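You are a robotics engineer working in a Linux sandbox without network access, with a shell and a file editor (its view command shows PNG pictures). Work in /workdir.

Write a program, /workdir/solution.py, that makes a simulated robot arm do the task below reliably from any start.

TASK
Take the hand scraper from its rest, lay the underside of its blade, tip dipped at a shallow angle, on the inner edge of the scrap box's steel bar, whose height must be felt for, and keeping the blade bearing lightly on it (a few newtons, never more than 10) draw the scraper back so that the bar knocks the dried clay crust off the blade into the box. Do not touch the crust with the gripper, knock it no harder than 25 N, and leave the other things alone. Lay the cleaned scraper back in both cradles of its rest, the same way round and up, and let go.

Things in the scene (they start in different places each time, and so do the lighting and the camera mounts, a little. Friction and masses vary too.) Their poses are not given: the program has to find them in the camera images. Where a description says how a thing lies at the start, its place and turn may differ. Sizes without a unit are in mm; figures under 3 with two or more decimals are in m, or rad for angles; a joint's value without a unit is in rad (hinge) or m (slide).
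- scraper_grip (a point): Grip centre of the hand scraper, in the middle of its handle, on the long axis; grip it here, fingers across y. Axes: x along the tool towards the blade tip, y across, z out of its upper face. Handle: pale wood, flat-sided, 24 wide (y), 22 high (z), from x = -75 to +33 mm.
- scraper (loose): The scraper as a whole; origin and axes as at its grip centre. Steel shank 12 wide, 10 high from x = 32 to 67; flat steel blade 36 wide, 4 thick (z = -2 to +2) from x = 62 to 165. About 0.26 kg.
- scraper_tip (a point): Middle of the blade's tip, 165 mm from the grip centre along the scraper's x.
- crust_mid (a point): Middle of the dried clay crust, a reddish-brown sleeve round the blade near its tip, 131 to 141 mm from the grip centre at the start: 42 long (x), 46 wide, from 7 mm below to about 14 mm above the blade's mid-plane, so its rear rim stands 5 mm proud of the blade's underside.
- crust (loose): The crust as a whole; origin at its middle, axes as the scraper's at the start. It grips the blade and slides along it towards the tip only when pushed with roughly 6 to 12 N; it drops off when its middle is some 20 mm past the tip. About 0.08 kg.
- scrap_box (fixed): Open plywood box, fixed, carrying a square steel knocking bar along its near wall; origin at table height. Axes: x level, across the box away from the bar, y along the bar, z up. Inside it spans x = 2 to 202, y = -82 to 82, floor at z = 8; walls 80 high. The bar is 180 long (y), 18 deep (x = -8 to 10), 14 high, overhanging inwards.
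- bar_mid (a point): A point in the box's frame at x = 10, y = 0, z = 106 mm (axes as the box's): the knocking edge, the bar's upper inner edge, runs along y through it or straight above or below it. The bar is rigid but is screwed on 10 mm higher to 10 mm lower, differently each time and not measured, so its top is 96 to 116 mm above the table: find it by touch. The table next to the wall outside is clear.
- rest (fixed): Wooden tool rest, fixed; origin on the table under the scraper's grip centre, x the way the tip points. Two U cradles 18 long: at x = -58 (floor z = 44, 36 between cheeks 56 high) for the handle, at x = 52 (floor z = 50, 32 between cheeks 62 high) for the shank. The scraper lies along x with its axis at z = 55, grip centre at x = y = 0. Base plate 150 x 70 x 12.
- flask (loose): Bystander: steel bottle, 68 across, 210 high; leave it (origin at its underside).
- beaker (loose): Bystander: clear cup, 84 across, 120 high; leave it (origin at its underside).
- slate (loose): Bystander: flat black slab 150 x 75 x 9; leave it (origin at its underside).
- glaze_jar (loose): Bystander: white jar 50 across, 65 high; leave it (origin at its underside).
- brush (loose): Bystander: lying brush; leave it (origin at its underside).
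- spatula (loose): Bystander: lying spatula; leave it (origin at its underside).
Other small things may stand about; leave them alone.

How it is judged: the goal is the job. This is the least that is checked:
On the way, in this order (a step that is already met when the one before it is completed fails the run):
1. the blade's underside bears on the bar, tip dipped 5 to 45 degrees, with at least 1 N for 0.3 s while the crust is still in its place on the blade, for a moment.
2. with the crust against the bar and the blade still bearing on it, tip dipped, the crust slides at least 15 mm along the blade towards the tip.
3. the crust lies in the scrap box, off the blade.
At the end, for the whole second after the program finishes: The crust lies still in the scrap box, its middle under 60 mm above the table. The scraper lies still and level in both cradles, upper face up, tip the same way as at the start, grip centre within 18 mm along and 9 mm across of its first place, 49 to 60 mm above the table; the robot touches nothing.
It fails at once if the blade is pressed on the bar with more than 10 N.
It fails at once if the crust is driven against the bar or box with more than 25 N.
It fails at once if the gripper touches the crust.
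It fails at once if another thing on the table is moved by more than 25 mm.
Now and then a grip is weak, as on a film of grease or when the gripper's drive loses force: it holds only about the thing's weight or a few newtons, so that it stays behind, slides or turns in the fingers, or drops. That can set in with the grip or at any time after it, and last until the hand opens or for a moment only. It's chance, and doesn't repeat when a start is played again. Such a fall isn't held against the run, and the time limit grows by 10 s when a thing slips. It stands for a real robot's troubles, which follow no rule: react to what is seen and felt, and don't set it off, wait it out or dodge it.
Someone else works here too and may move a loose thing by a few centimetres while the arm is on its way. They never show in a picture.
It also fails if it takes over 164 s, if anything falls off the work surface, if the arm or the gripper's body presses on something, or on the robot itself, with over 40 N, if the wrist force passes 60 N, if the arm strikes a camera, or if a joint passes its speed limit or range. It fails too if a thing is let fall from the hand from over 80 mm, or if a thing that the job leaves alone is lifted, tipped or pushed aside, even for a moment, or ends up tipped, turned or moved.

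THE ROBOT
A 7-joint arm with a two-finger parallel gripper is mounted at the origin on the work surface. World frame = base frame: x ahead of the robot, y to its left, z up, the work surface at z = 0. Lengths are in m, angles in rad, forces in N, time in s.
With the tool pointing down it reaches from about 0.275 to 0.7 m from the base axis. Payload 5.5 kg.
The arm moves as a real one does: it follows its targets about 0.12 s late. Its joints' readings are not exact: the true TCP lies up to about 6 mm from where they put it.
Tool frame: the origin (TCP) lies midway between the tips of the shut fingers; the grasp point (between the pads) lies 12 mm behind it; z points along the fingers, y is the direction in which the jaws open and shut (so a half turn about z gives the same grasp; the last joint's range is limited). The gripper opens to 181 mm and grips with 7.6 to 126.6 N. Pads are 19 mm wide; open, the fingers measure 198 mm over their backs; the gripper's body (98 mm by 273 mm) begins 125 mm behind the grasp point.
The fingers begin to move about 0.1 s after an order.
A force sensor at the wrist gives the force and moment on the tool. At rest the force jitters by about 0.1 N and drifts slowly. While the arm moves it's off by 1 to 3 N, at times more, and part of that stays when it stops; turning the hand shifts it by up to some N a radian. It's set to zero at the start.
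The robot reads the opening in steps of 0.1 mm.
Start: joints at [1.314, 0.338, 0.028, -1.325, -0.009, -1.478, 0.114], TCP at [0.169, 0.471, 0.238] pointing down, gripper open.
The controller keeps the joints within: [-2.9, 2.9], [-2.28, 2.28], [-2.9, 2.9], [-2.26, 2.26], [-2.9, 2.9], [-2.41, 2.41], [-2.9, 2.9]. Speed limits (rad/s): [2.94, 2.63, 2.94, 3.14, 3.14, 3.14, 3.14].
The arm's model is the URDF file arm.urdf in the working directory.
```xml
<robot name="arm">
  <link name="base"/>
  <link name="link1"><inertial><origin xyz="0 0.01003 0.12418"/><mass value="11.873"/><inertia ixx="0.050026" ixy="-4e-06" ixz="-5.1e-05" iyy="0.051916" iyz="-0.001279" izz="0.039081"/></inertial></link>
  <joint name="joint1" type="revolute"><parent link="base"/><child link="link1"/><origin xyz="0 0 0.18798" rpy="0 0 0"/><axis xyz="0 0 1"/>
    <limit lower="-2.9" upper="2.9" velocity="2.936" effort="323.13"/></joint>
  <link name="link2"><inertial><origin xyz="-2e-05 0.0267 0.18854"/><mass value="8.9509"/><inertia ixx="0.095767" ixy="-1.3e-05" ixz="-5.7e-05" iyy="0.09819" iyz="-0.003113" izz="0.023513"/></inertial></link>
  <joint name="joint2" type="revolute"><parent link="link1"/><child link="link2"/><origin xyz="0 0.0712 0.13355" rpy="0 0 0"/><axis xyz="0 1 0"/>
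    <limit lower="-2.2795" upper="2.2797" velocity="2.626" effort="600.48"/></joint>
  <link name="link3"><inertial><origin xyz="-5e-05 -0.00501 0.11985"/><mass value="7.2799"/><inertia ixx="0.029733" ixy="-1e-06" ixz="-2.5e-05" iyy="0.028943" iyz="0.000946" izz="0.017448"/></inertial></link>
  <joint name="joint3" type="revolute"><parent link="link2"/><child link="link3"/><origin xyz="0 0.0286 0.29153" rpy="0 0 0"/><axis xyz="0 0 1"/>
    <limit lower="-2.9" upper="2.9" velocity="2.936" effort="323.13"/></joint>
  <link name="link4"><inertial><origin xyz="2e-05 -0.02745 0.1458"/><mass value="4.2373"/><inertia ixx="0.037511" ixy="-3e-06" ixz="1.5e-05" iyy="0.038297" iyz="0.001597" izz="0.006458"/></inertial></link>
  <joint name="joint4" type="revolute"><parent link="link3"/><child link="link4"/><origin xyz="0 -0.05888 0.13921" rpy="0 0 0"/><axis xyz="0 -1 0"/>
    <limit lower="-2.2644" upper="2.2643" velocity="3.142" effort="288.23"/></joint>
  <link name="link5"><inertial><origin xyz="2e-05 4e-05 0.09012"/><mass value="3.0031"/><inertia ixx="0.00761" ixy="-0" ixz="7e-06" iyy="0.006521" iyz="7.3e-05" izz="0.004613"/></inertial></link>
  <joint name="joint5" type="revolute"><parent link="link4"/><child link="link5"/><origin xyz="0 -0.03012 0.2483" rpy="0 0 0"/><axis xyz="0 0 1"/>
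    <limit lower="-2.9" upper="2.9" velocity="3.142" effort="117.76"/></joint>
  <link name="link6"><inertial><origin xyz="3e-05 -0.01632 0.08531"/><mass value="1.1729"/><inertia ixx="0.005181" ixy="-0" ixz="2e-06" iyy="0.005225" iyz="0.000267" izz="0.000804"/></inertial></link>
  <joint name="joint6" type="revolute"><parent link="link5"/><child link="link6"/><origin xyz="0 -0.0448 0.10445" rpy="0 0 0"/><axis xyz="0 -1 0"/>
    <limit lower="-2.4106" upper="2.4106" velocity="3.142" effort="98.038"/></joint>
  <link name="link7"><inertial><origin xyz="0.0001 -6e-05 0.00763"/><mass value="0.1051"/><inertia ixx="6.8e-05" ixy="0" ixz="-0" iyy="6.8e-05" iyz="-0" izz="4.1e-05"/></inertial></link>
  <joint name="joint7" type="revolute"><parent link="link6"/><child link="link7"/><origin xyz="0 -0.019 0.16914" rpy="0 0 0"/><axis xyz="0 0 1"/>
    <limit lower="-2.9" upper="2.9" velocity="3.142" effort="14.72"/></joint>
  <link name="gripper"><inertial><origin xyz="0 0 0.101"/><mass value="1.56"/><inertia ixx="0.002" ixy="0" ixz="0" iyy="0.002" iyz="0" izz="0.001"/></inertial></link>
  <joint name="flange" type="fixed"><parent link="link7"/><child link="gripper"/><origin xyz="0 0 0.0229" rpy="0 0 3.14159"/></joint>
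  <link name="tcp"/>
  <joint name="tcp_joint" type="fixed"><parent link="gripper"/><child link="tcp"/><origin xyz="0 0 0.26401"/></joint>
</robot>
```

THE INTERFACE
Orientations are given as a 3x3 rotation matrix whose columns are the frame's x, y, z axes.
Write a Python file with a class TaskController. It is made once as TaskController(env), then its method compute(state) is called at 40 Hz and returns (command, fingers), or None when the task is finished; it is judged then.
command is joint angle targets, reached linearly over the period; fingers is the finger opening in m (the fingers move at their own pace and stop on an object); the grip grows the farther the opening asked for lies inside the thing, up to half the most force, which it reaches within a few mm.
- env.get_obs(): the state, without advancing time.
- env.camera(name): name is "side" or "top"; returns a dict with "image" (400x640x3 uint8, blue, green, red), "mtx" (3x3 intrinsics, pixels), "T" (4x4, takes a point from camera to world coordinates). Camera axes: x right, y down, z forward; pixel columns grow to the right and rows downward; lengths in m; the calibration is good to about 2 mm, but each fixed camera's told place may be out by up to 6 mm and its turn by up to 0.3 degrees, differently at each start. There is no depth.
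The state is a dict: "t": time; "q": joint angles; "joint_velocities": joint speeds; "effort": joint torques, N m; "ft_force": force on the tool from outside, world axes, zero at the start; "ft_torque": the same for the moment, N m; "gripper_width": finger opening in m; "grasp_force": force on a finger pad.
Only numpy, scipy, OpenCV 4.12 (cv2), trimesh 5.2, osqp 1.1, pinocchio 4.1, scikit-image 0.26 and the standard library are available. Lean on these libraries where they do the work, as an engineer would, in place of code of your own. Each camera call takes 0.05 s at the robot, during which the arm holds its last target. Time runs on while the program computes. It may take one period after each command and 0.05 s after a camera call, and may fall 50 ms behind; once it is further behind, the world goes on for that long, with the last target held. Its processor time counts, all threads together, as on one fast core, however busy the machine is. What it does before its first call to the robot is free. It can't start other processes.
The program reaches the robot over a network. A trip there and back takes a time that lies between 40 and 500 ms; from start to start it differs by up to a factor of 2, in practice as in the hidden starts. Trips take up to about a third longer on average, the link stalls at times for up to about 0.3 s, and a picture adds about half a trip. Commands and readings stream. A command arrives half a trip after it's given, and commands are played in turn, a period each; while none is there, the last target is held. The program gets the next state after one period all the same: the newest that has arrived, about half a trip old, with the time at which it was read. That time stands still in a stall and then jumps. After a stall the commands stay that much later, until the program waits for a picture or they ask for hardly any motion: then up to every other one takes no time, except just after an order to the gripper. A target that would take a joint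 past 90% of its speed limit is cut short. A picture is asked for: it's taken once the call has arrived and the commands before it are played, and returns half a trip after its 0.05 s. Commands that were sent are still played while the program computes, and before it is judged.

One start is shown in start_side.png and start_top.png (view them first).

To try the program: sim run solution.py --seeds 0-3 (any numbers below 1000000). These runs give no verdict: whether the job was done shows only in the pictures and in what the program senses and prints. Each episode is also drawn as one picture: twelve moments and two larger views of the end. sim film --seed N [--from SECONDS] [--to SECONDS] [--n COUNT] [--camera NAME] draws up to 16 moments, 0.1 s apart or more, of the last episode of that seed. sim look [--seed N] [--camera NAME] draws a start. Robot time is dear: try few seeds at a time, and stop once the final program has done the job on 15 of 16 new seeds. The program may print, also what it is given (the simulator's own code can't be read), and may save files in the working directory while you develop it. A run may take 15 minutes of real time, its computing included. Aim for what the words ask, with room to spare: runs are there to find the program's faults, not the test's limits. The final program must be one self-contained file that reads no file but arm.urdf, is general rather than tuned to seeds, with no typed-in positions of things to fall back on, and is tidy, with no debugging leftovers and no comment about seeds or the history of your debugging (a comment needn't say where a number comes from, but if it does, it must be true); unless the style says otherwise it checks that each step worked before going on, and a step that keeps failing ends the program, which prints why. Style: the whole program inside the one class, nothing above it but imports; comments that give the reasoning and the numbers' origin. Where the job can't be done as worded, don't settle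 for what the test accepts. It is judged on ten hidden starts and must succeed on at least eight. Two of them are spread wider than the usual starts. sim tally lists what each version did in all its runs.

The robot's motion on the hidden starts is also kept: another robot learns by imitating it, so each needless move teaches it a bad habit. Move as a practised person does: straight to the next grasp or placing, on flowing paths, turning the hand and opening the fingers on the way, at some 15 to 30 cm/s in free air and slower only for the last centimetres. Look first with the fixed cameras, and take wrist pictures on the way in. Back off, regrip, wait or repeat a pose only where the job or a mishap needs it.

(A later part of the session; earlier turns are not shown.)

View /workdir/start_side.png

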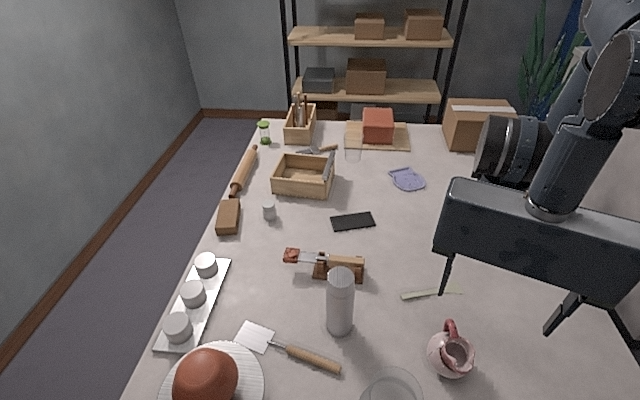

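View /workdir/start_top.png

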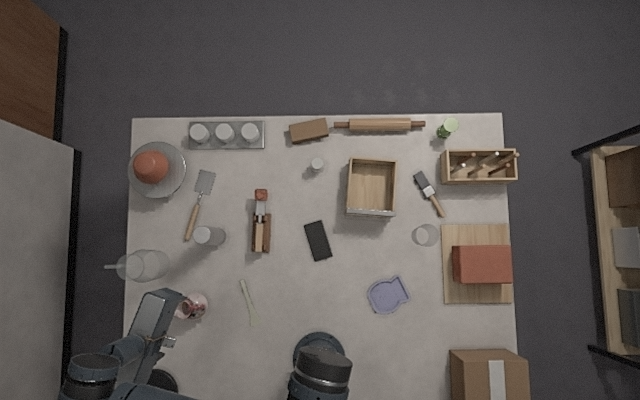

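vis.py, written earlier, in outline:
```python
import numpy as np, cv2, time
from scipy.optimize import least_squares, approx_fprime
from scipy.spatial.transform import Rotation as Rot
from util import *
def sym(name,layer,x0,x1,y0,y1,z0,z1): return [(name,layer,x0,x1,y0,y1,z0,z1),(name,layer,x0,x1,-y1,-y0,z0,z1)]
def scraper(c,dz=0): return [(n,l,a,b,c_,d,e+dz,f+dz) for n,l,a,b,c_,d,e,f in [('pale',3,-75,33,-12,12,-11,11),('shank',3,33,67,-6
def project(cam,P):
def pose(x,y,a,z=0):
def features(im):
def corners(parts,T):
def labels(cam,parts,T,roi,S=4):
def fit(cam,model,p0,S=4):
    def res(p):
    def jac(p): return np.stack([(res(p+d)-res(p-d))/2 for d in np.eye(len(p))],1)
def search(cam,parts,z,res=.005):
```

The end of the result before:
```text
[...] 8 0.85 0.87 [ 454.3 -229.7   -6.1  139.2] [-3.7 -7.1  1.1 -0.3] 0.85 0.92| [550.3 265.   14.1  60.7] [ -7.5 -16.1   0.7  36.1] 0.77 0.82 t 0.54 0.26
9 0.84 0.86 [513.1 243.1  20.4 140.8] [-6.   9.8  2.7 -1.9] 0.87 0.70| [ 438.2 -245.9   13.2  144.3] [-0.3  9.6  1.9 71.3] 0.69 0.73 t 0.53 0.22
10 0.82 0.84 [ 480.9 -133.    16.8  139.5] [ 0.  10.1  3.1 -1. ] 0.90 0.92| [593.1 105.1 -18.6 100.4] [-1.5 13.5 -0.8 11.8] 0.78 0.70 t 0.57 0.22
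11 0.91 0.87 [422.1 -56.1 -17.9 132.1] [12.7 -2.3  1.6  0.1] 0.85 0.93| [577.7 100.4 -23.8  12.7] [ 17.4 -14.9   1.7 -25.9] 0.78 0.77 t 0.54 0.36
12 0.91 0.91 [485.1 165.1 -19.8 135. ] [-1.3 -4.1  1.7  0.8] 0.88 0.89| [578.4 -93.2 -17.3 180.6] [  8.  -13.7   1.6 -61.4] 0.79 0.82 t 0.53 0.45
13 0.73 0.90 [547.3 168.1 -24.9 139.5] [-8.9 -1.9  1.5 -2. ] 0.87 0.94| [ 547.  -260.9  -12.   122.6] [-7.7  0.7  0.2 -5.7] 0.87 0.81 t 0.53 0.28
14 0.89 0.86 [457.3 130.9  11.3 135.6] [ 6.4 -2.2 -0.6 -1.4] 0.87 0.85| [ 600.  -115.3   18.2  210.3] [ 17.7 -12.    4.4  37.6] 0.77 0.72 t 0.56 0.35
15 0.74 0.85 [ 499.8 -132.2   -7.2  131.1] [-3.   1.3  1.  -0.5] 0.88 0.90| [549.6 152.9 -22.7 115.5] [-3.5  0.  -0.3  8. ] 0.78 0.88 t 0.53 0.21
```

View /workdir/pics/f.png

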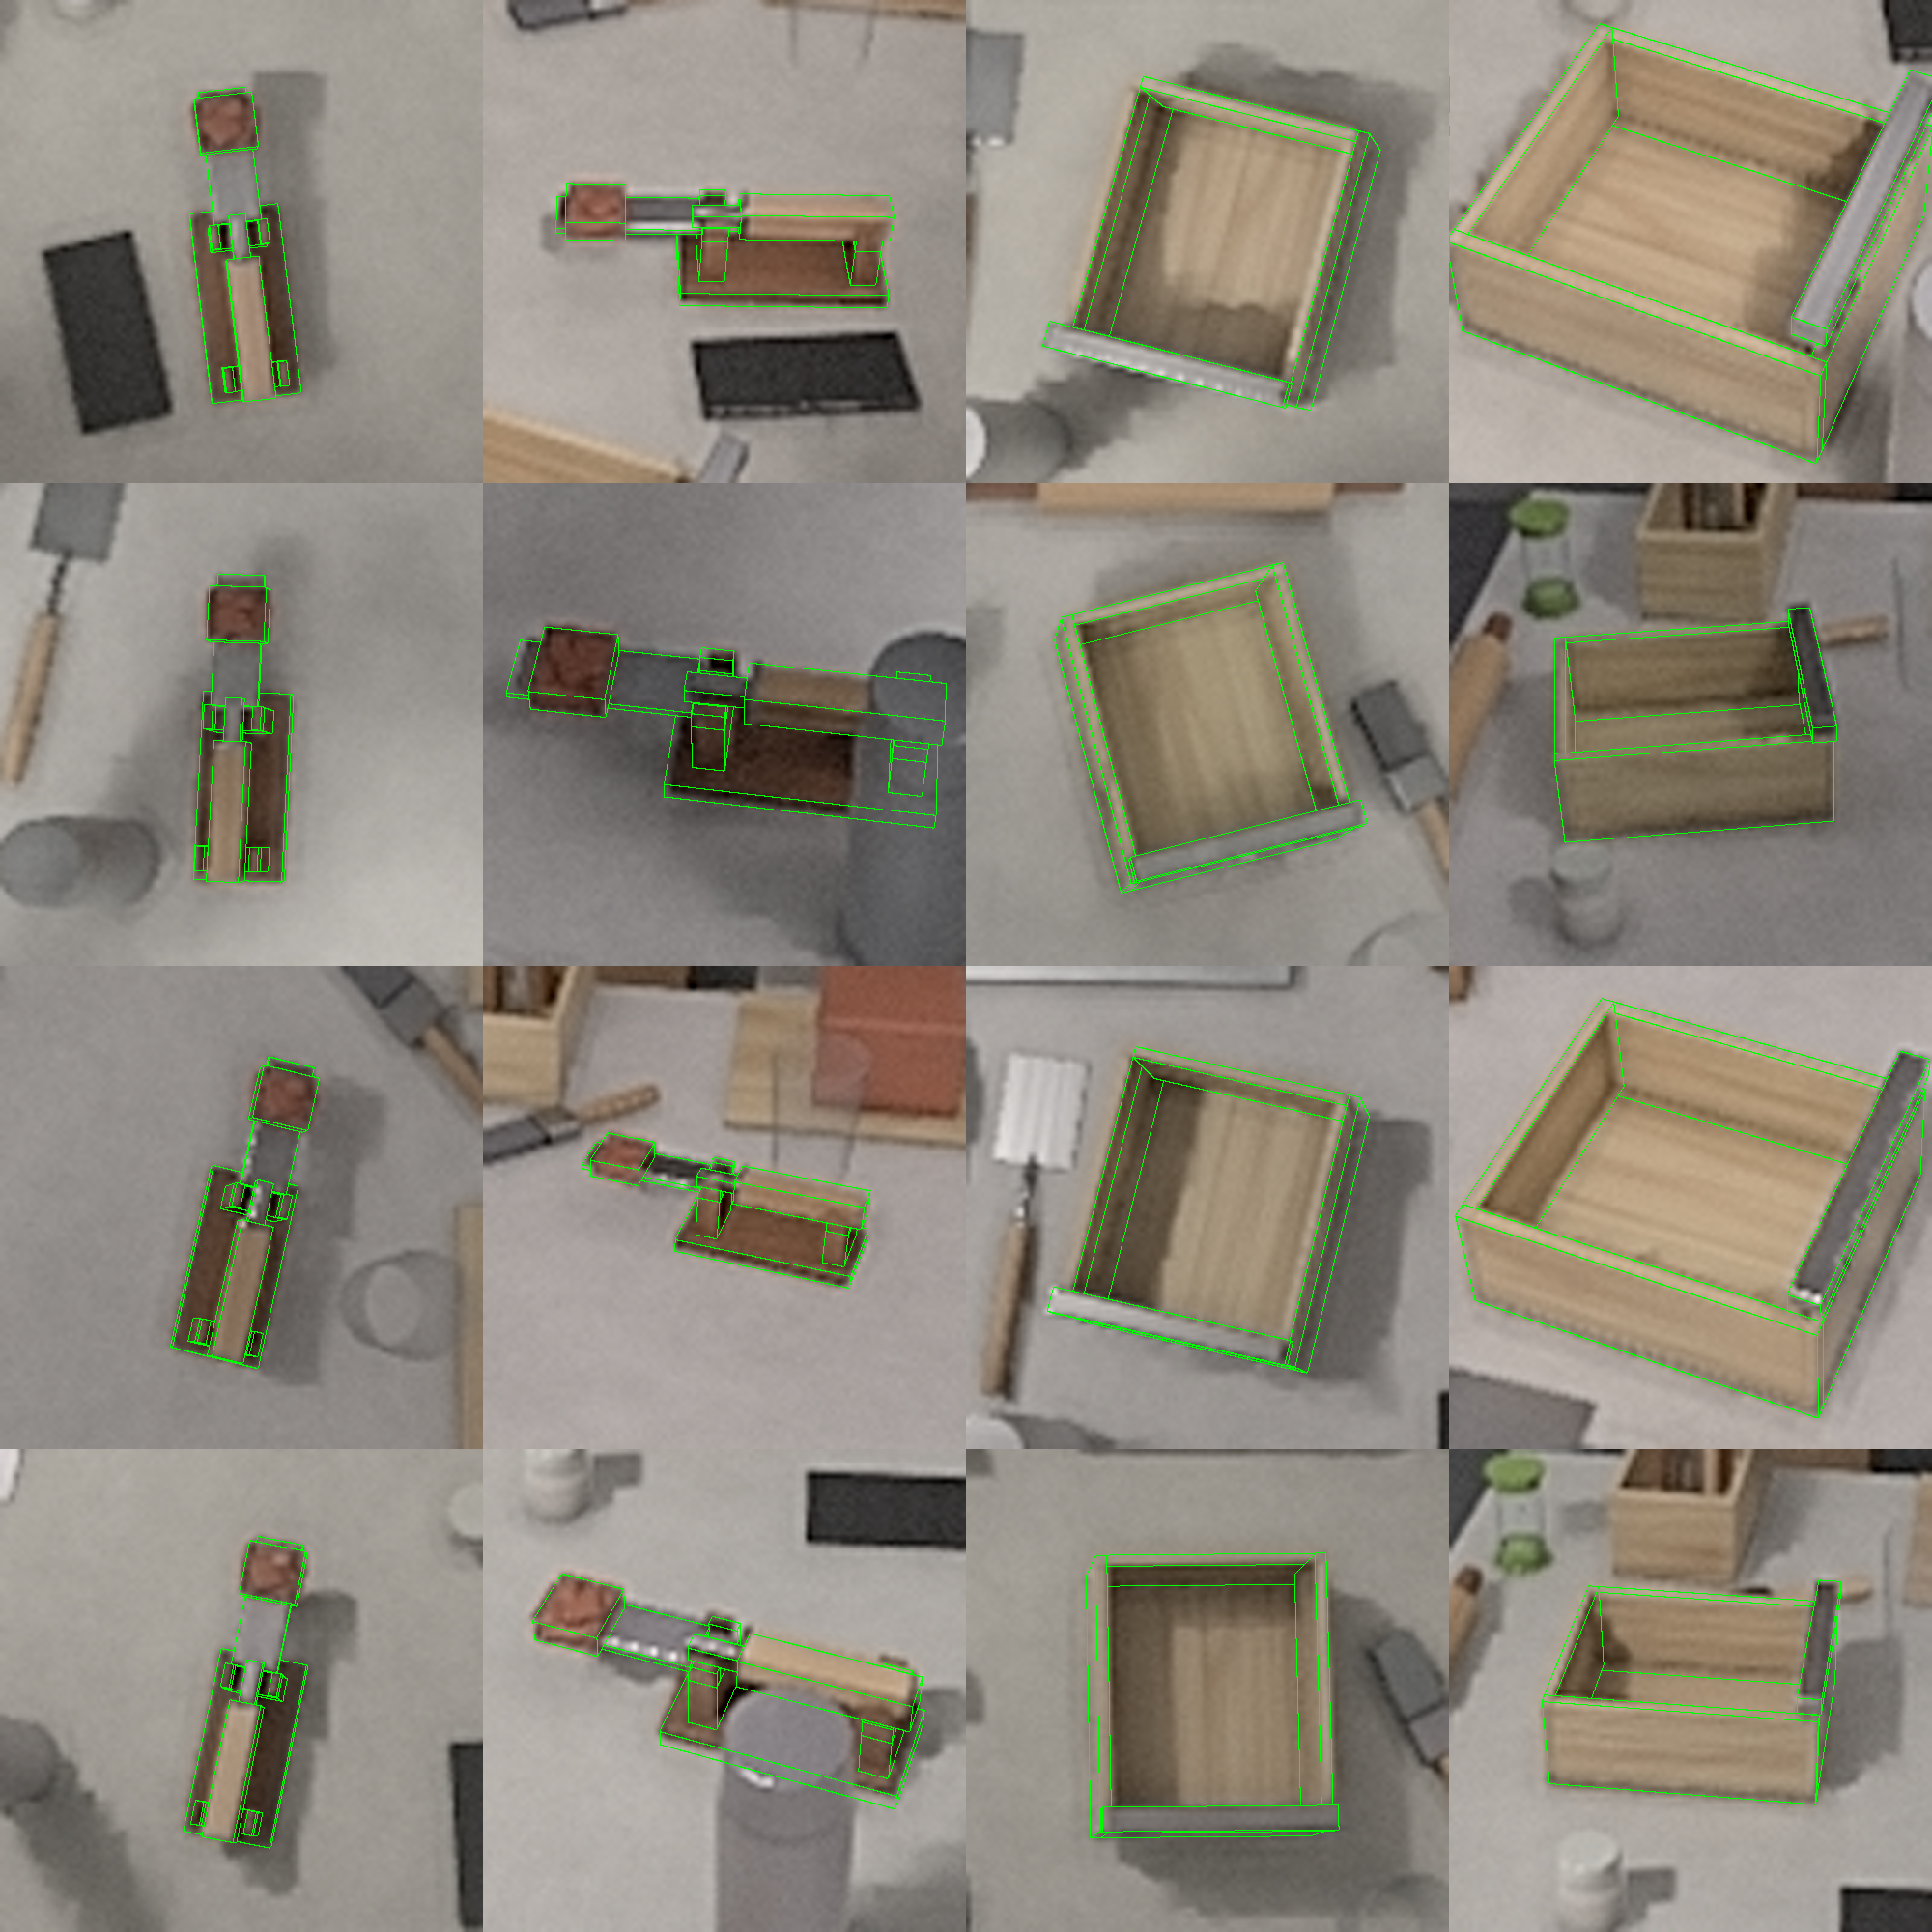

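```bash
cd /workdir; cat > v2.py <<'E'
from vis import *
import vis,sys
cv2.setNumThreads(1)
fits=np.load('data/fits.npy')
D=[load(s) for s in range(16)]
def feat(im,w,lin):
    im=cv2.GaussianBlur(im.astype(np.float32),(0,0),.6)
    im=im/np.median(im[150:300,200:440],axis=(0,1))
    l=np.log(im+.08) if not lin else im
    return np.dstack([l[...,2]-l[...,0],2*(l[...,2]-l[...,1]),w*l[...,1]]).astype(np.float32)
def BOXm(t,h): return [('ply',0,2,202,-82,82,0,8),('ply',1,202,202+t,-82-t,82+t,0,80),('ply',1,2-t,2,-82-t,82+t,0,h-14)]+sym('ply',1,2,202,82,82+t,0,80)+[('steel',2,-8,10,-90,90,h-14,h)]
P=lambda p:pose(p[0]/1e3,p[1]/1e3,p[2]/100)
for w,lin,t in [(.4,0,8),(.1,0,8),(0,0,8),(0,0,10),(0,1,8),(0,1,10),(.2,1,8)]:
    o=[]
    for d,f in zip(D,fits):
        for n in('top','side'): d[n]['F']=feat(d[n]['image'],w,lin)
        mr=lambda p:(REST+scraper(p[3],55),P(p))
        pr,q1,_=fit(d['top'],mr,f[0]);pr2,q2,_=fit(d['side'],mr,f[2])
        pb,q3,_=fit(d['top'],lambda p:(BOXm(t,106),P(p)),f[1][:3]);pb2,q4,_=fit(d['side'],lambda p:(BOXm(t,106),P(p)),pb)
        o.append(np.r_[(pr2-pr)[2:],(pb2-pb)[2],(pb2-pb)[:2]-(pr2-pr)[:2],q1,q2,q3,q4])
    o=np.array(o);print(w,lin,t,'mean',o.mean(0).round(2),'sd',o.std(0)[:5].round(2))
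E
python v2.py
```

```text
0.4 0 8 mean [ 1.68 -0.68  0.54  0.72 -1.07  0.87  0.86  0.77  0.79] sd [1.29 1.68 1.43 3.84 5.  ]
0.1 0 8 mean [ 1.57 -0.7   0.14  0.59 -2.5   0.9   0.88  0.91  0.86] sd [1.42 1.65 1.03 2.68 4.  ]
0 0 8 mean [ 1.57 -0.74 -0.05  0.5  -2.38  0.9   0.88  0.92  0.87] sd [1.43 1.6  1.05 2.62 4.2 ]
0 0 10 mean [ 1.57 -0.74  0.06  0.73 -3.91  0.9   0.88  0.93  0.87] sd [1.43 1.6  1.15 2.69 4.47]
0 1 8 mean [ 1.26 -1.14 -0.25 -0.73 -3.97  0.92  0.9   0.93  0.87] sd [1.28 1.35 1.22 3.28 3.89]
0 1 10 mean [ 1.26 -1.14 -0.2  -0.45 -5.18  0.92  0.9   0.94  0.88] sd [1.28 1.35 1.25 3.31 3.91]
0.2 1 8 mean [ 1.35 -0.99 -0.1  -1.2  -2.93  0.9   0.89  0.88  0.84] sd [1.16 1.22 1.26 4.9  3.83]
```

```bash
cd /workdir; cat > v3.py <<'E'
from vis import *
cv2.setNumThreads(1)
fits=np.load('data/fits.npy')
def flask_score(cam,XY):
    g=np.log(cv2.GaussianBlur(cv2.cvtColor(cam['image'],cv2.COLOR_BGR2GRAY).astype(np.float32),(0,0),1.0)+10)
    G=np.dstack([cv2.Sobel(g,-1,1,0),cv2.Sobel(g,-1,0,1)])/8
    r,h=.034,.21
    az=np.arctan2(cam['T'][1,3]-XY[:,1],cam['T'][0,3]-XY[:,0])[:,None]
    ang=np.r_[np.linspace(-np.pi,np.pi,12,endpoint=False),np.linspace(-1,1,4),[np.pi/2]*6,[-np.pi/2]*6]
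    z=np.r_[[h]*12,[0]*4,np.tile(np.linspace(.02,h-.03,6),2)]
    a=az+ang
    P=np.stack([XY[:,:1]+r*np.cos(a),XY[:,1:]+r*np.sin(a),z+0*a],-1)
    tan=np.stack([-np.sin(a),np.cos(a),0*a],-1);tan[:,16:]=0,0,1
    uv=project(cam,P);t=project(cam,P+.002*tan)-uv;t/=np.linalg.norm(t,axis=-1,keepdims=True)
    g=cv2.remap(G,uv.astype(np.float32),None,cv2.INTER_LINEAR)
    across=np.abs(g[...,0]*t[...,1]-g[...,1]*t[...,0]);along=np.abs((g*t).sum(-1))
    return ((across-along)/(across+along+.015)).mean(1)
ims=[]
for s in range(16):
    d=load(s);t=time.process_time()
    xs=np.arange(.1,.8,.006);ys=np.arange(-.6,.6,.006)
    XY=np.stack(np.meshgrid(xs,ys,indexing='ij'),-1).reshape(-1,2)
    S=[flask_score(d[n],XY).reshape(len(xs),-1) for n in('top','side')]
    T=sum(cv2.dilate(x,np.ones((3,3))) for x in S)+.1*sum(S)
    i=T.argmax();far=np.linalg.norm(XY-XY[i],axis=1)>.05
    near=np.linalg.norm(XY-XY[i],axis=1)<.02
    e=[XY[np.where(near,x.ravel(),-9).argmax()] for x in S]
    pr,pb=fits[s][:2]
    rel=(np.r_[e[0],0,1]@np.linalg.inv(pose(pr[0]/1e3,pr[1]/1e3,pr[2]/100)).T)[:2]
    relb=(np.r_[e[0],0,1]@np.linalg.inv(pose(pb[0]/1e3,pb[1]/1e3,pb[2]/100)).T)[:2]
    print(s,e,'%.2f second %.2f'%(T.max(),T.ravel()[far].max()),XY[far][T.ravel()[far].argmax()],'rel rest',rel.round(3),'box',relb.round(3),'%.2f'%(time.process_time()-t))
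E
python v3.py
```

```text
0 [array([0.442, 0.402]), array([0.436, 0.414])] 0.95 second 0.58 [ 0.466 -0.516] rel rest [0.035 0.494] box [-0.089  0.112] 0.37
1 [array([0.406, 0.414]), array([0.412, 0.414])] 0.99 second 0.66 [ 0.454 -0.534] rel rest [-0.061  0.097] box [-0.022  0.702] 0.32
2 [array([0.43, 0.39]), array([0.43 , 0.396])] 1.01 second 0.74 [0.496 0.354] rel rest [-0.176  0.664] box [-0.122  0.09 ] 0.32
3 [array([0.484, 0.354]), array([0.484, 0.366])] 0.95 second 0.71 [ 0.706 -0.546] rel rest [-0.046  0.175] box [-0.051  0.612] 0.28
4 [array([0.418, 0.396]), array([0.418, 0.408])] 0.97 second 0.76 [ 0.46  -0.558] rel rest [-0.211  0.499] box [-0.175  0.203] 0.28
5 [array([0.442, 0.438]), array([0.436, 0.438])] 0.93 second 0.65 [ 0.466 -0.528] rel rest [-0.04   0.109] box [-0.218  0.658] 0.28
6 [array([0.454, 0.39 ]), array([0.454, 0.39 ])] 0.88 second 0.67 [ 0.718 -0.594] rel rest [-0.093  0.514] box [0.012 0.159] 0.27
7 [array([0.442, 0.444]), array([0.442, 0.444])] 0.95 second 0.54 [ 0.424 -0.24 ] rel rest [-0.082  0.347] box [-0.13   0.694] 0.28
8 [array([0.418, 0.396]), array([0.418, 0.39 ])] 1.03 second 0.67 [ 0.712 -0.588] rel rest [-0.075  0.622] box [-0.113  0.148] 0.28
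9 [array([0.46 , 0.402]), array([0.46 , 0.408])] 0.92 second 0.69 [ 0.46  -0.516] rel rest [-0.02   0.166] box [0.107 0.639] 0.27
10 [array([0.466, 0.378]), array([0.466, 0.384])] 0.96 second 0.65 [ 0.706 -0.546] rel rest [0.071 0.506] box [-0.175  0.245] 0.28
11 [array([0.46 , 0.372]), array([0.478, 0.372])] 0.91 second 0.70 [ 0.448 -0.582] rel rest [-0.039  0.428] box [-0.178  0.236] 0.28
12 [array([0.43 , 0.426]), array([0.43 , 0.426])] 1.02 second 0.72 [ 0.454 -0.522] rel rest [-0.105  0.245] box [-0.235  0.486] 0.26
13 [array([0.454, 0.432]), array([0.448, 0.426])] 1.06 second 0.63 [0.448 0.36 ] rel rest [-0.155  0.233] box [-0.175  0.677] 0.27
14 [array([0.43 , 0.426]), array([0.436, 0.426])] 1.12 second 0.69 [ 0.46 -0.51] rel rest [0.006 0.296] box [-0.069  0.563] 0.26
15 [array([0.412, 0.378]), array([0.412, 0.378])] 1.01 second 0.64 [ 0.454 -0.57 ] rel rest [-0.125  0.503] box [-0.185  0.188] 0.26
```

```bash
cd /workdir; cat > v4.py <<'E'
from vis import *
import pinocchio as pin
m=pin.buildModelFromUrdf('arm.urdf');dd=m.createData();fid=m.getFrameId('tcp')
ims=[]
for s in (0,5):
    d=load(s);pin.framesForwardKinematics(m,dd,d['obs']['q']);T=dd.oMf[fid].homogeneous;print(T)
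    parts=[('b',0,-49,49,-136.5,136.5,-240,-137)]+sym('f',1,-9.5,9.5,90.5,99,-137,0)
    for n,c,w in(('side',(520,250),240),('top',(150,320),160)):
        cam=d[n];S=960//w
        im=crop(cam['image'],c[0],c[1],w,w,S)
        im=(255*(im/255)**.6).astype(np.uint8)
        uv=(project(cam,corners(parts,T)[0])-c+w/2)*S
        for b in uv:
            for f in FACES: cv2.polylines(im,[b[f].astype(np.int32)],True,(0,255,0))
        ims.append(im)
cv2.imwrite('pics/z.png',grid(ims,2))
E
python v4.py
```

View /workdir/pics/z.png

```text
[[ 0.337   0.9415 -0.0004  0.1684]
 [ 0.9415 -0.337  -0.0009  0.4705]
 [-0.001  -0.0001 -1.      0.2381]
 [ 0.      0.      0.      1.    ]]
[[ 0.337   0.9415 -0.0004  0.1684]
 [ 0.9415 -0.337  -0.001   0.4705]
 [-0.001  -0.0001 -1.      0.238 ]
 [ 0.      0.      0.      1.    ]]
```

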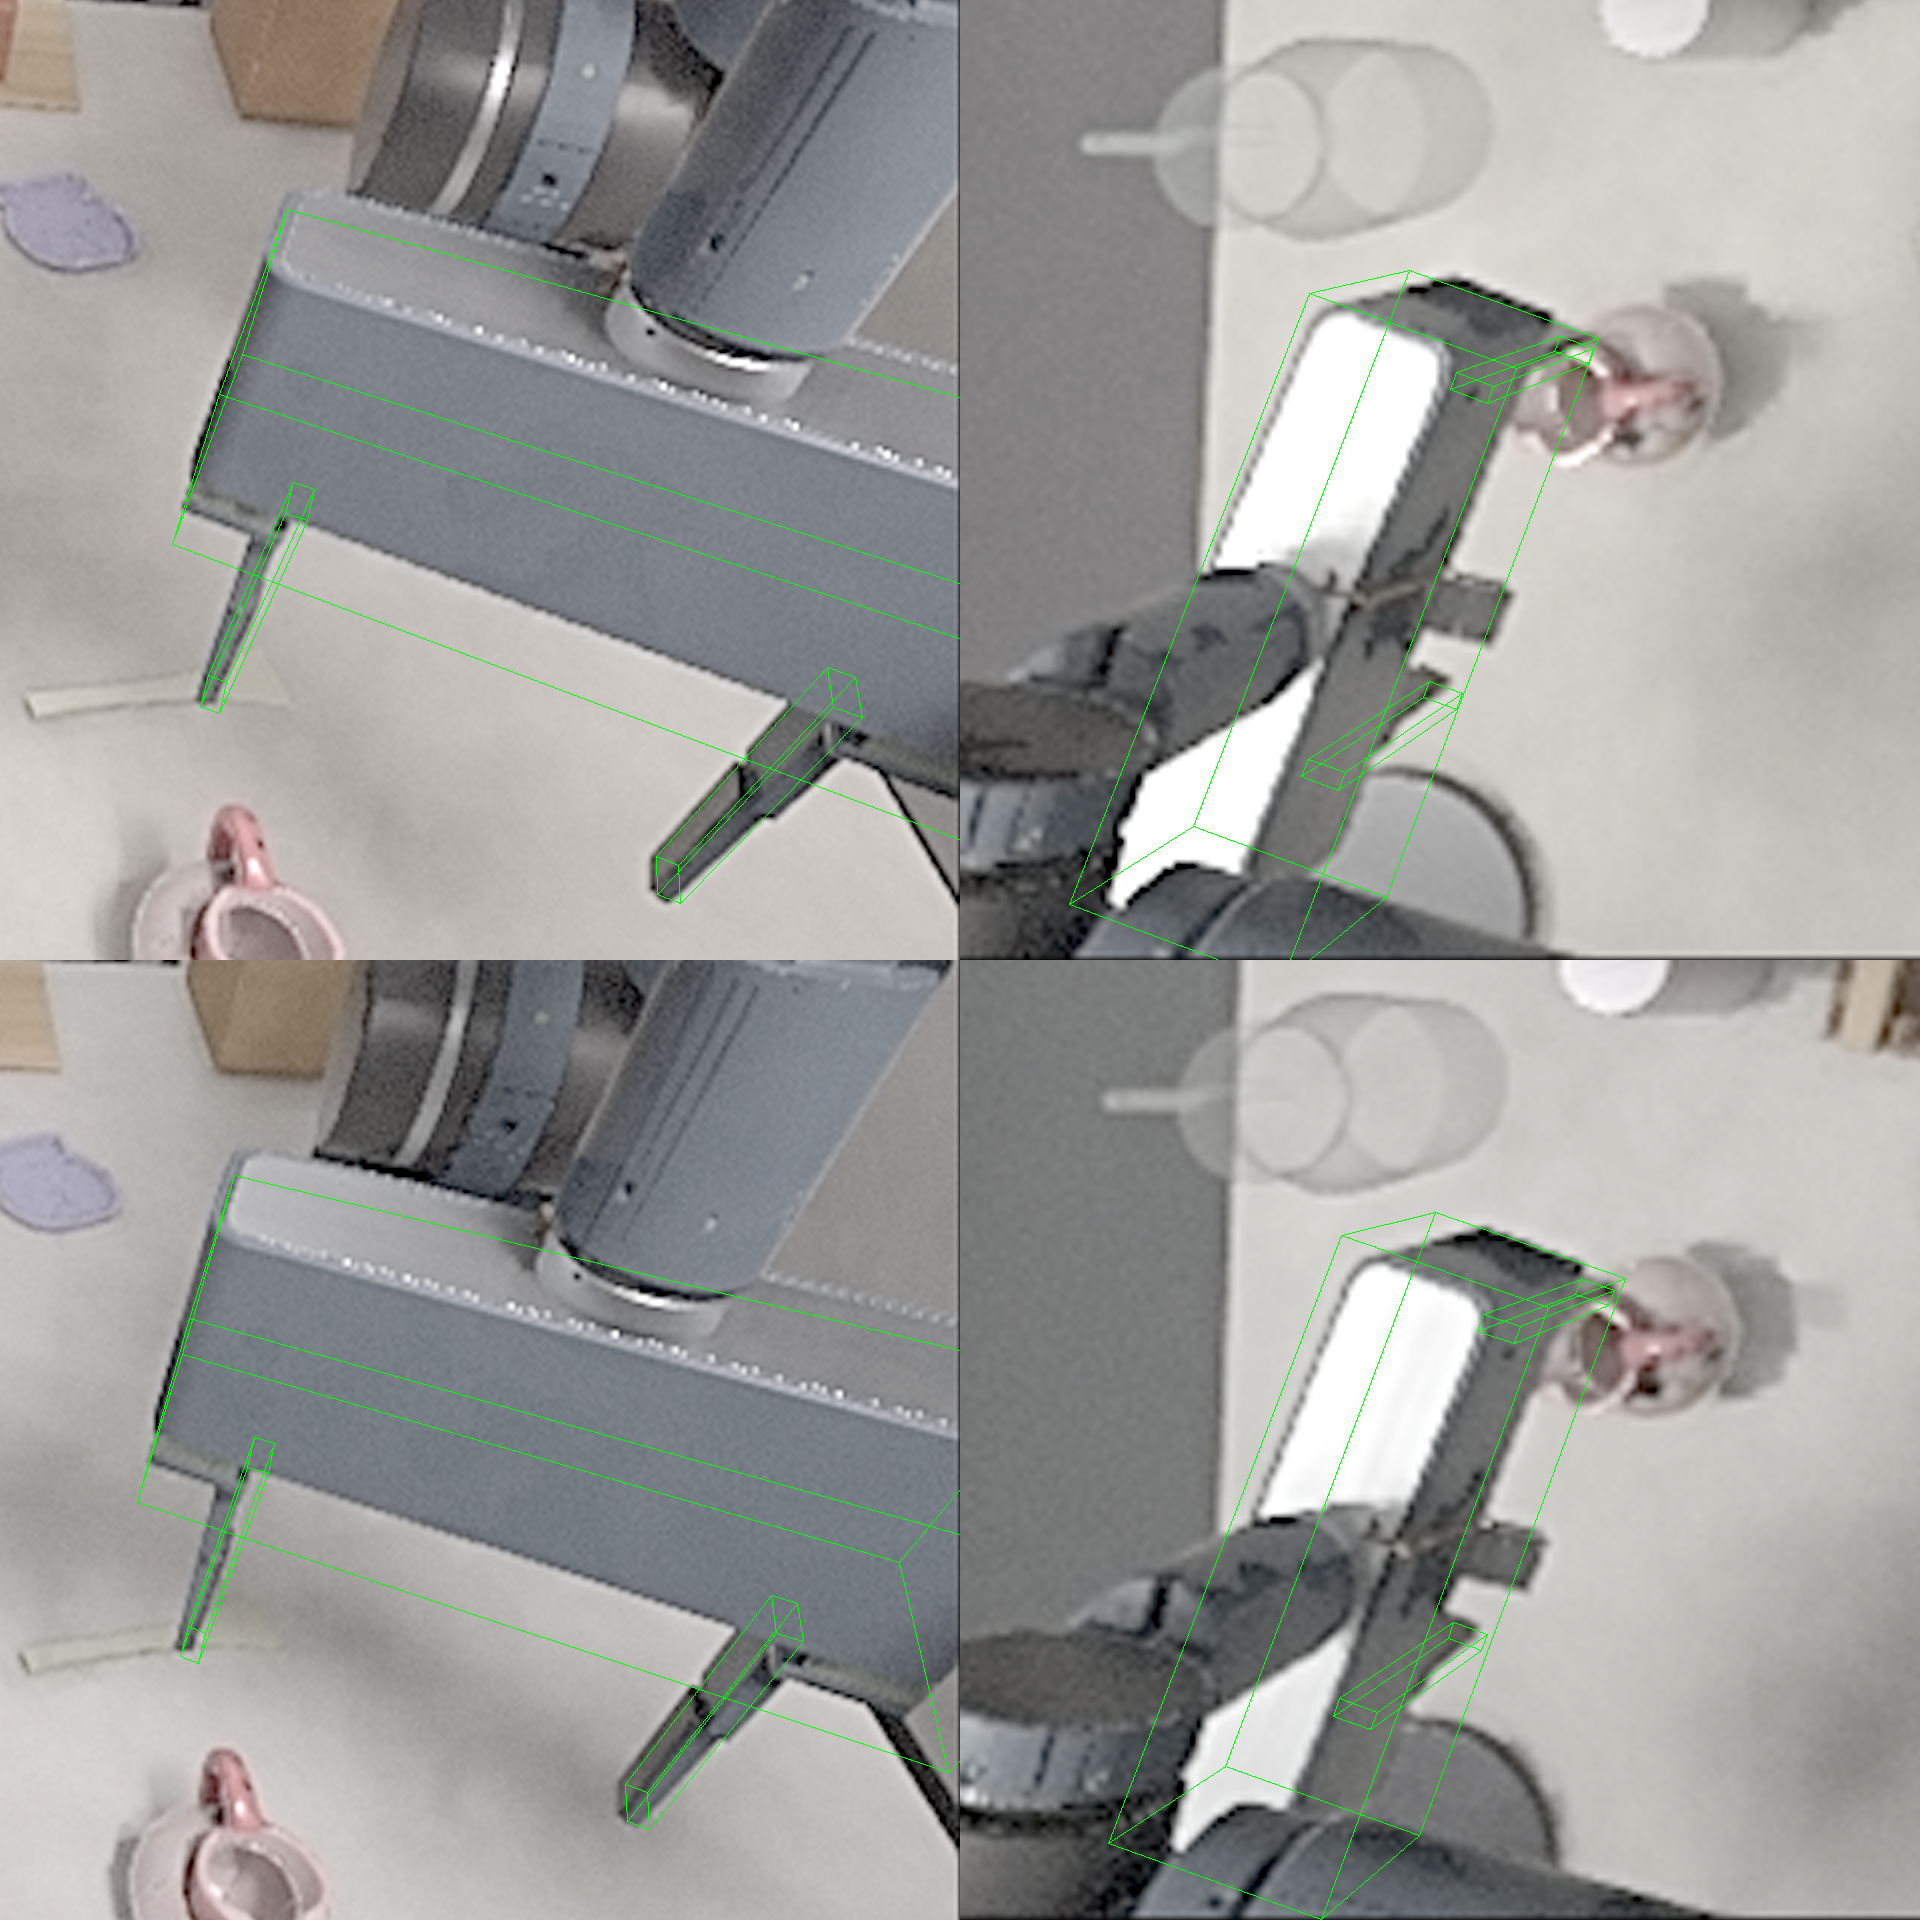

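```bash
cd /workdir; mkdir -p logs; cat > exp1.py <<'E'
import sys; sys.path.insert(0,'/workdir')
import numpy as np, pinocchio as pin, pickle, time, cv2
from scipy.interpolate import BSpline
from scipy.ndimage import gaussian_filter1d
from scipy.spatial.transform import Rotation as Rot
from vis import *
DT=.025
def Ry(a):
    T=np.eye(4);T[:3,:3]=Rot.from_euler('y',a).as_matrix();return T
def Tr(x=0,y=0,z=0): return pose(x,y,0,z)
class TaskController:
    def __init__(s,env):
        s.env=env;s.m=pin.buildModelFromUrdf('arm.urdf');s.d=s.m.createData();s.f=s.m.getFrameId('tcp')
        s.log=[];s.pics=[];s.tag='';s.g=s.run();s.n=0
    def fk(s,q): pin.framesForwardKinematics(s.m,s.d,q);return s.d.oMf[s.f].homogeneous
    def ik(s,T,q):
        for i in range(4):
            C=s.fk(q);e=np.r_[T[:3,3]-C[:3,3],pin.log3(T[:3,:3]@C[:3,:3].T)]
            J=pin.computeFrameJacobian(s.m,s.d,q,s.f,pin.LOCAL_WORLD_ALIGNED)
            W=np.diag([1,1,.05,1,1,1,1]);q=q+W@J.T@np.linalg.solve(J@W@J.T+1e-6*np.eye(6),e)
        return q
    def compute(s,st):
        s.st=st
        try: next(s.g)
        except StopIteration:
            pickle.dump(dict(log=s.log,pics=s.pics),open('/workdir/logs/e%d.pkl'%time.time_ns(),'wb'));return None
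        s.q=s.ik(s.T,s.q);s.n+=1
        s.log.append(dict(st,tag=s.tag,cmd=s.T.copy(),act=s.fk(st['q']),w=s.w,n=s.n,qc=s.q))
        return s.q,s.w
    def wait(s,t):
        for i in range(int(t/DT)): yield
    def glide(s,Ts,v=.25):
        Ts=[s.T]+Ts;R0=s.T[:3,:3].copy()
        c=np.array([np.r_[T[:3,3],.15*pin.log3(T[:3,:3]@R0.T)] for T in Ts]);k=min(2,len(c)-1)
        p=BSpline(np.r_[[0]*k,np.linspace(0,1,len(c)-k+1),[1]*k],c,k)(np.linspace(0,1,300))
        L=np.r_[0,np.cumsum(np.linalg.norm(np.diff(p,axis=0),axis=1))]
        n=int((L[-1]/v*1.5+.4)/DT)
        for u in np.arange(1,n+1)/n:
            l=L[-1]*u*u*(3-2*u);x=np.array([np.interp(l,L,a) for a in p.T])
            T=np.eye(4);T[:3,3]=x[:3];T[:3,:3]=pin.exp3(x[3:]/.15)@R0;s.T=T;yield
    def F(s,n=8): return np.mean([l['ft_force'] for l in s.log[-n:]],0)
    def pic(s):
        d={n:s.env.camera(n) for n in('top','side')};s.pics.append((s.tag,d));return d
    def run(s):
        s.q=s.st['q'].copy();s.T=s.fk(s.q);s.w=.064
        d=s.pic();top=dict(d['top']);top['F']=features(top['image'])*np.float32([1,1,.1])
        r=search(top,REST+scraper(136,55),.04); b=search(top,BOX,.08)
        P=lambda p:pose(p[0]/1e3,p[1]/1e3,p[2]/100)
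        pr,_,_=fit(top,lambda p:(REST+scraper(p[3],55),P(p)),np.array([r[1]*1e3,r[2]*1e3,r[3]*100,136]))
        pb,_,_=fit(top,lambda p:(BOX,P(p)),np.array([b[1]*1e3,b[2]*1e3,b[3]*100]))
        print(pr,pb)
        S0=P(pr)@Tr(z=.055);B=P(pb);G=Tr(z=-.014)@np.diag([1,-1,-1,1.])
        s.tag='go';yield from s.glide([Tr(z=.2)@S0@G,Tr(z=.07)@S0@G,S0@G])
        s.tag='w';yield from s.wait(1)
        s.tag='close'
        while s.w>.018: s.w-=.02*DT;yield
        s.w=0;yield from s.wait(1.2)
        s.tag='lift';yield from s.glide([Tr(z=.03)@S0@G],.1);yield from s.wait(1)
        dip=np.radians(13)
        at=lambda x,h:B@Tr(.010,0,h)@Ry(dip)@Tr(-x,0,.002)@G
        s.tag='carry';yield from s.glide([Tr(z=.13)@S0@G,at(.095,.19),at(.095,.124)]);yield from s.wait(1)
        s.pic();yield from s.wait(.5)
        s.tag='feel';h=.124;f0=s.F()
        while h>.088 and (s.F(2)-f0)[2]<2.:
            h-=.002*DT;s.T=at(.095,h);yield
        s.tag='hold';yield from s.wait(1.5);print(h,s.F()-f0)
        s.tag='draw';x=.095
        while x<.18:
            x+=.008*DT
            if x<.152:h+=np.clip(((s.F(2)-f0)[2]-4)*.0002,-.001,.002)*DT
            s.T=at(x,h);yield
        s.tag='done';yield from s.wait(1);s.pic()
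        s.tag='back';yield from s.glide([at(x,.19),Tr(z=.13)@S0@G,Tr(z=.02)@S0@G]);yield from s.wait(.7)
        s.tag='down';yield from s.glide([S0@G],.015);yield from s.wait(.8)
        s.tag='open';s.w=.064;yield from s.wait(1);yield from s.glide([Tr(z=.1)@S0@G]);s.pic()
E
sim run exp1.py --seeds 0-0; ls logs pics
cat > plot.py <<'E'
import cv2,numpy as np
def plot(t,panels,fn,tags=None,W=1800,H=220):
    im=np.full((H*len(panels),W,3),255,np.uint8);C=[(0,0,220),(0,150,0),(220,0,0),(0,0,0),(200,0,200)]
    X=lambda t_:60+(t_-t[0])/(t[-1]-t[0])*(W-70)
    for k,(name,Y) in enumerate(panels):
        Y=np.array(Y,float).reshape(len(t),-1);lo,hi=np.nanmin(Y),np.nanmax(Y)+1e-9
        y=lambda v:k*H+H-15-(v-lo)/(hi-lo)*(H-30)
        st=10**np.floor(np.log10((hi-lo)/2));st*=2 if (hi-lo)/st>10 else 1
        for v in np.arange(np.ceil(lo/st)*st,hi,st):
            cv2.line(im,(60,int(y(v))),(W,int(y(v))),(225,)*3);cv2.putText(im,'%.4g'%round(v,6),(2,int(y(v))+4),0,.4,(0,0,0))
        for j in range(Y.shape[1]): cv2.polylines(im,[np.c_[X(t),y(Y[:,j])].astype(np.int32)],False,C[j],1,cv2.LINE_AA)
        cv2.putText(im,name,(70,k*H+25),0,.55,(0,0,0));cv2.line(im,(0,k*H),(W,k*H),(0,0,0))
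    for v in range(int(t[0])+1,int(t[-1])+1,1+int((t[-1]-t[0])/50)): cv2.putText(im,str(v),(int(X(v)),im.shape[0]-2),0,.4,(0,0,0))
    if tags:
        for i in range(len(t)):
            if i==0 or tags[i]!=tags[i-1]: cv2.line(im,(int(X(t[i])),0),(int(X(t[i])),im.shape[0]),(180,)*3);cv2.putText(im,tags[i],(int(X(t[i])),10),0,.4,(0,0,0))
    cv2.imwrite(fn,im)
def show(L,fn='pics/p.png'):
    g=lambda k:np.array([l[k] for l in L]);t=g('t')
    plot(t,[('F',g('ft_force')),('M',g('ft_torque')),('cmd z,act z mm',1e3*np.c_[g('cmd')[:,2,3],g('act')[:,2,3]]),('act-cmd mm',np.clip(1e3*(g('act')-g('cmd'))[:,:3,3],-6,6)),('w',1e3*np.c_[g('w'),g('gripper_width')].clip(0,.07)),('grasp',g('grasp_force'))],fn,list(g('tag')))
E
python -c "
from plot import *;import pickle,glob
show(pickle.load(open(sorted(glob.glob('logs/e*'))[-1],'rb'))['log'])"
```

View /workdir/pics/p.png

```text
seed 0: ran (53.08 s, 0.19 s of it while the program computed)
  peaks (forces smoothed over 0.04 s; joint_speed as a share of its limit): {'wrist_N': 17.41, 'joint_speed': 0.2}
  printed:
    [461.4482 -93.1299  11.0669 138.6936] [502.7121 276.9108 -25.2585]
    0.11075000000000146 [-2.3696  0.9378  9.5115]
seed 0 drawn, picture: /workdir/pics/film_17_0.png
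1 run
logs:
e1799216783806766140.pkl

pics:
f.png
f2.png
film_17_0.png
look_1.png
look_2.png
look_3.png
look_4.png
sides.png
tops0.png
tops1.png
z.png
z2.png
```

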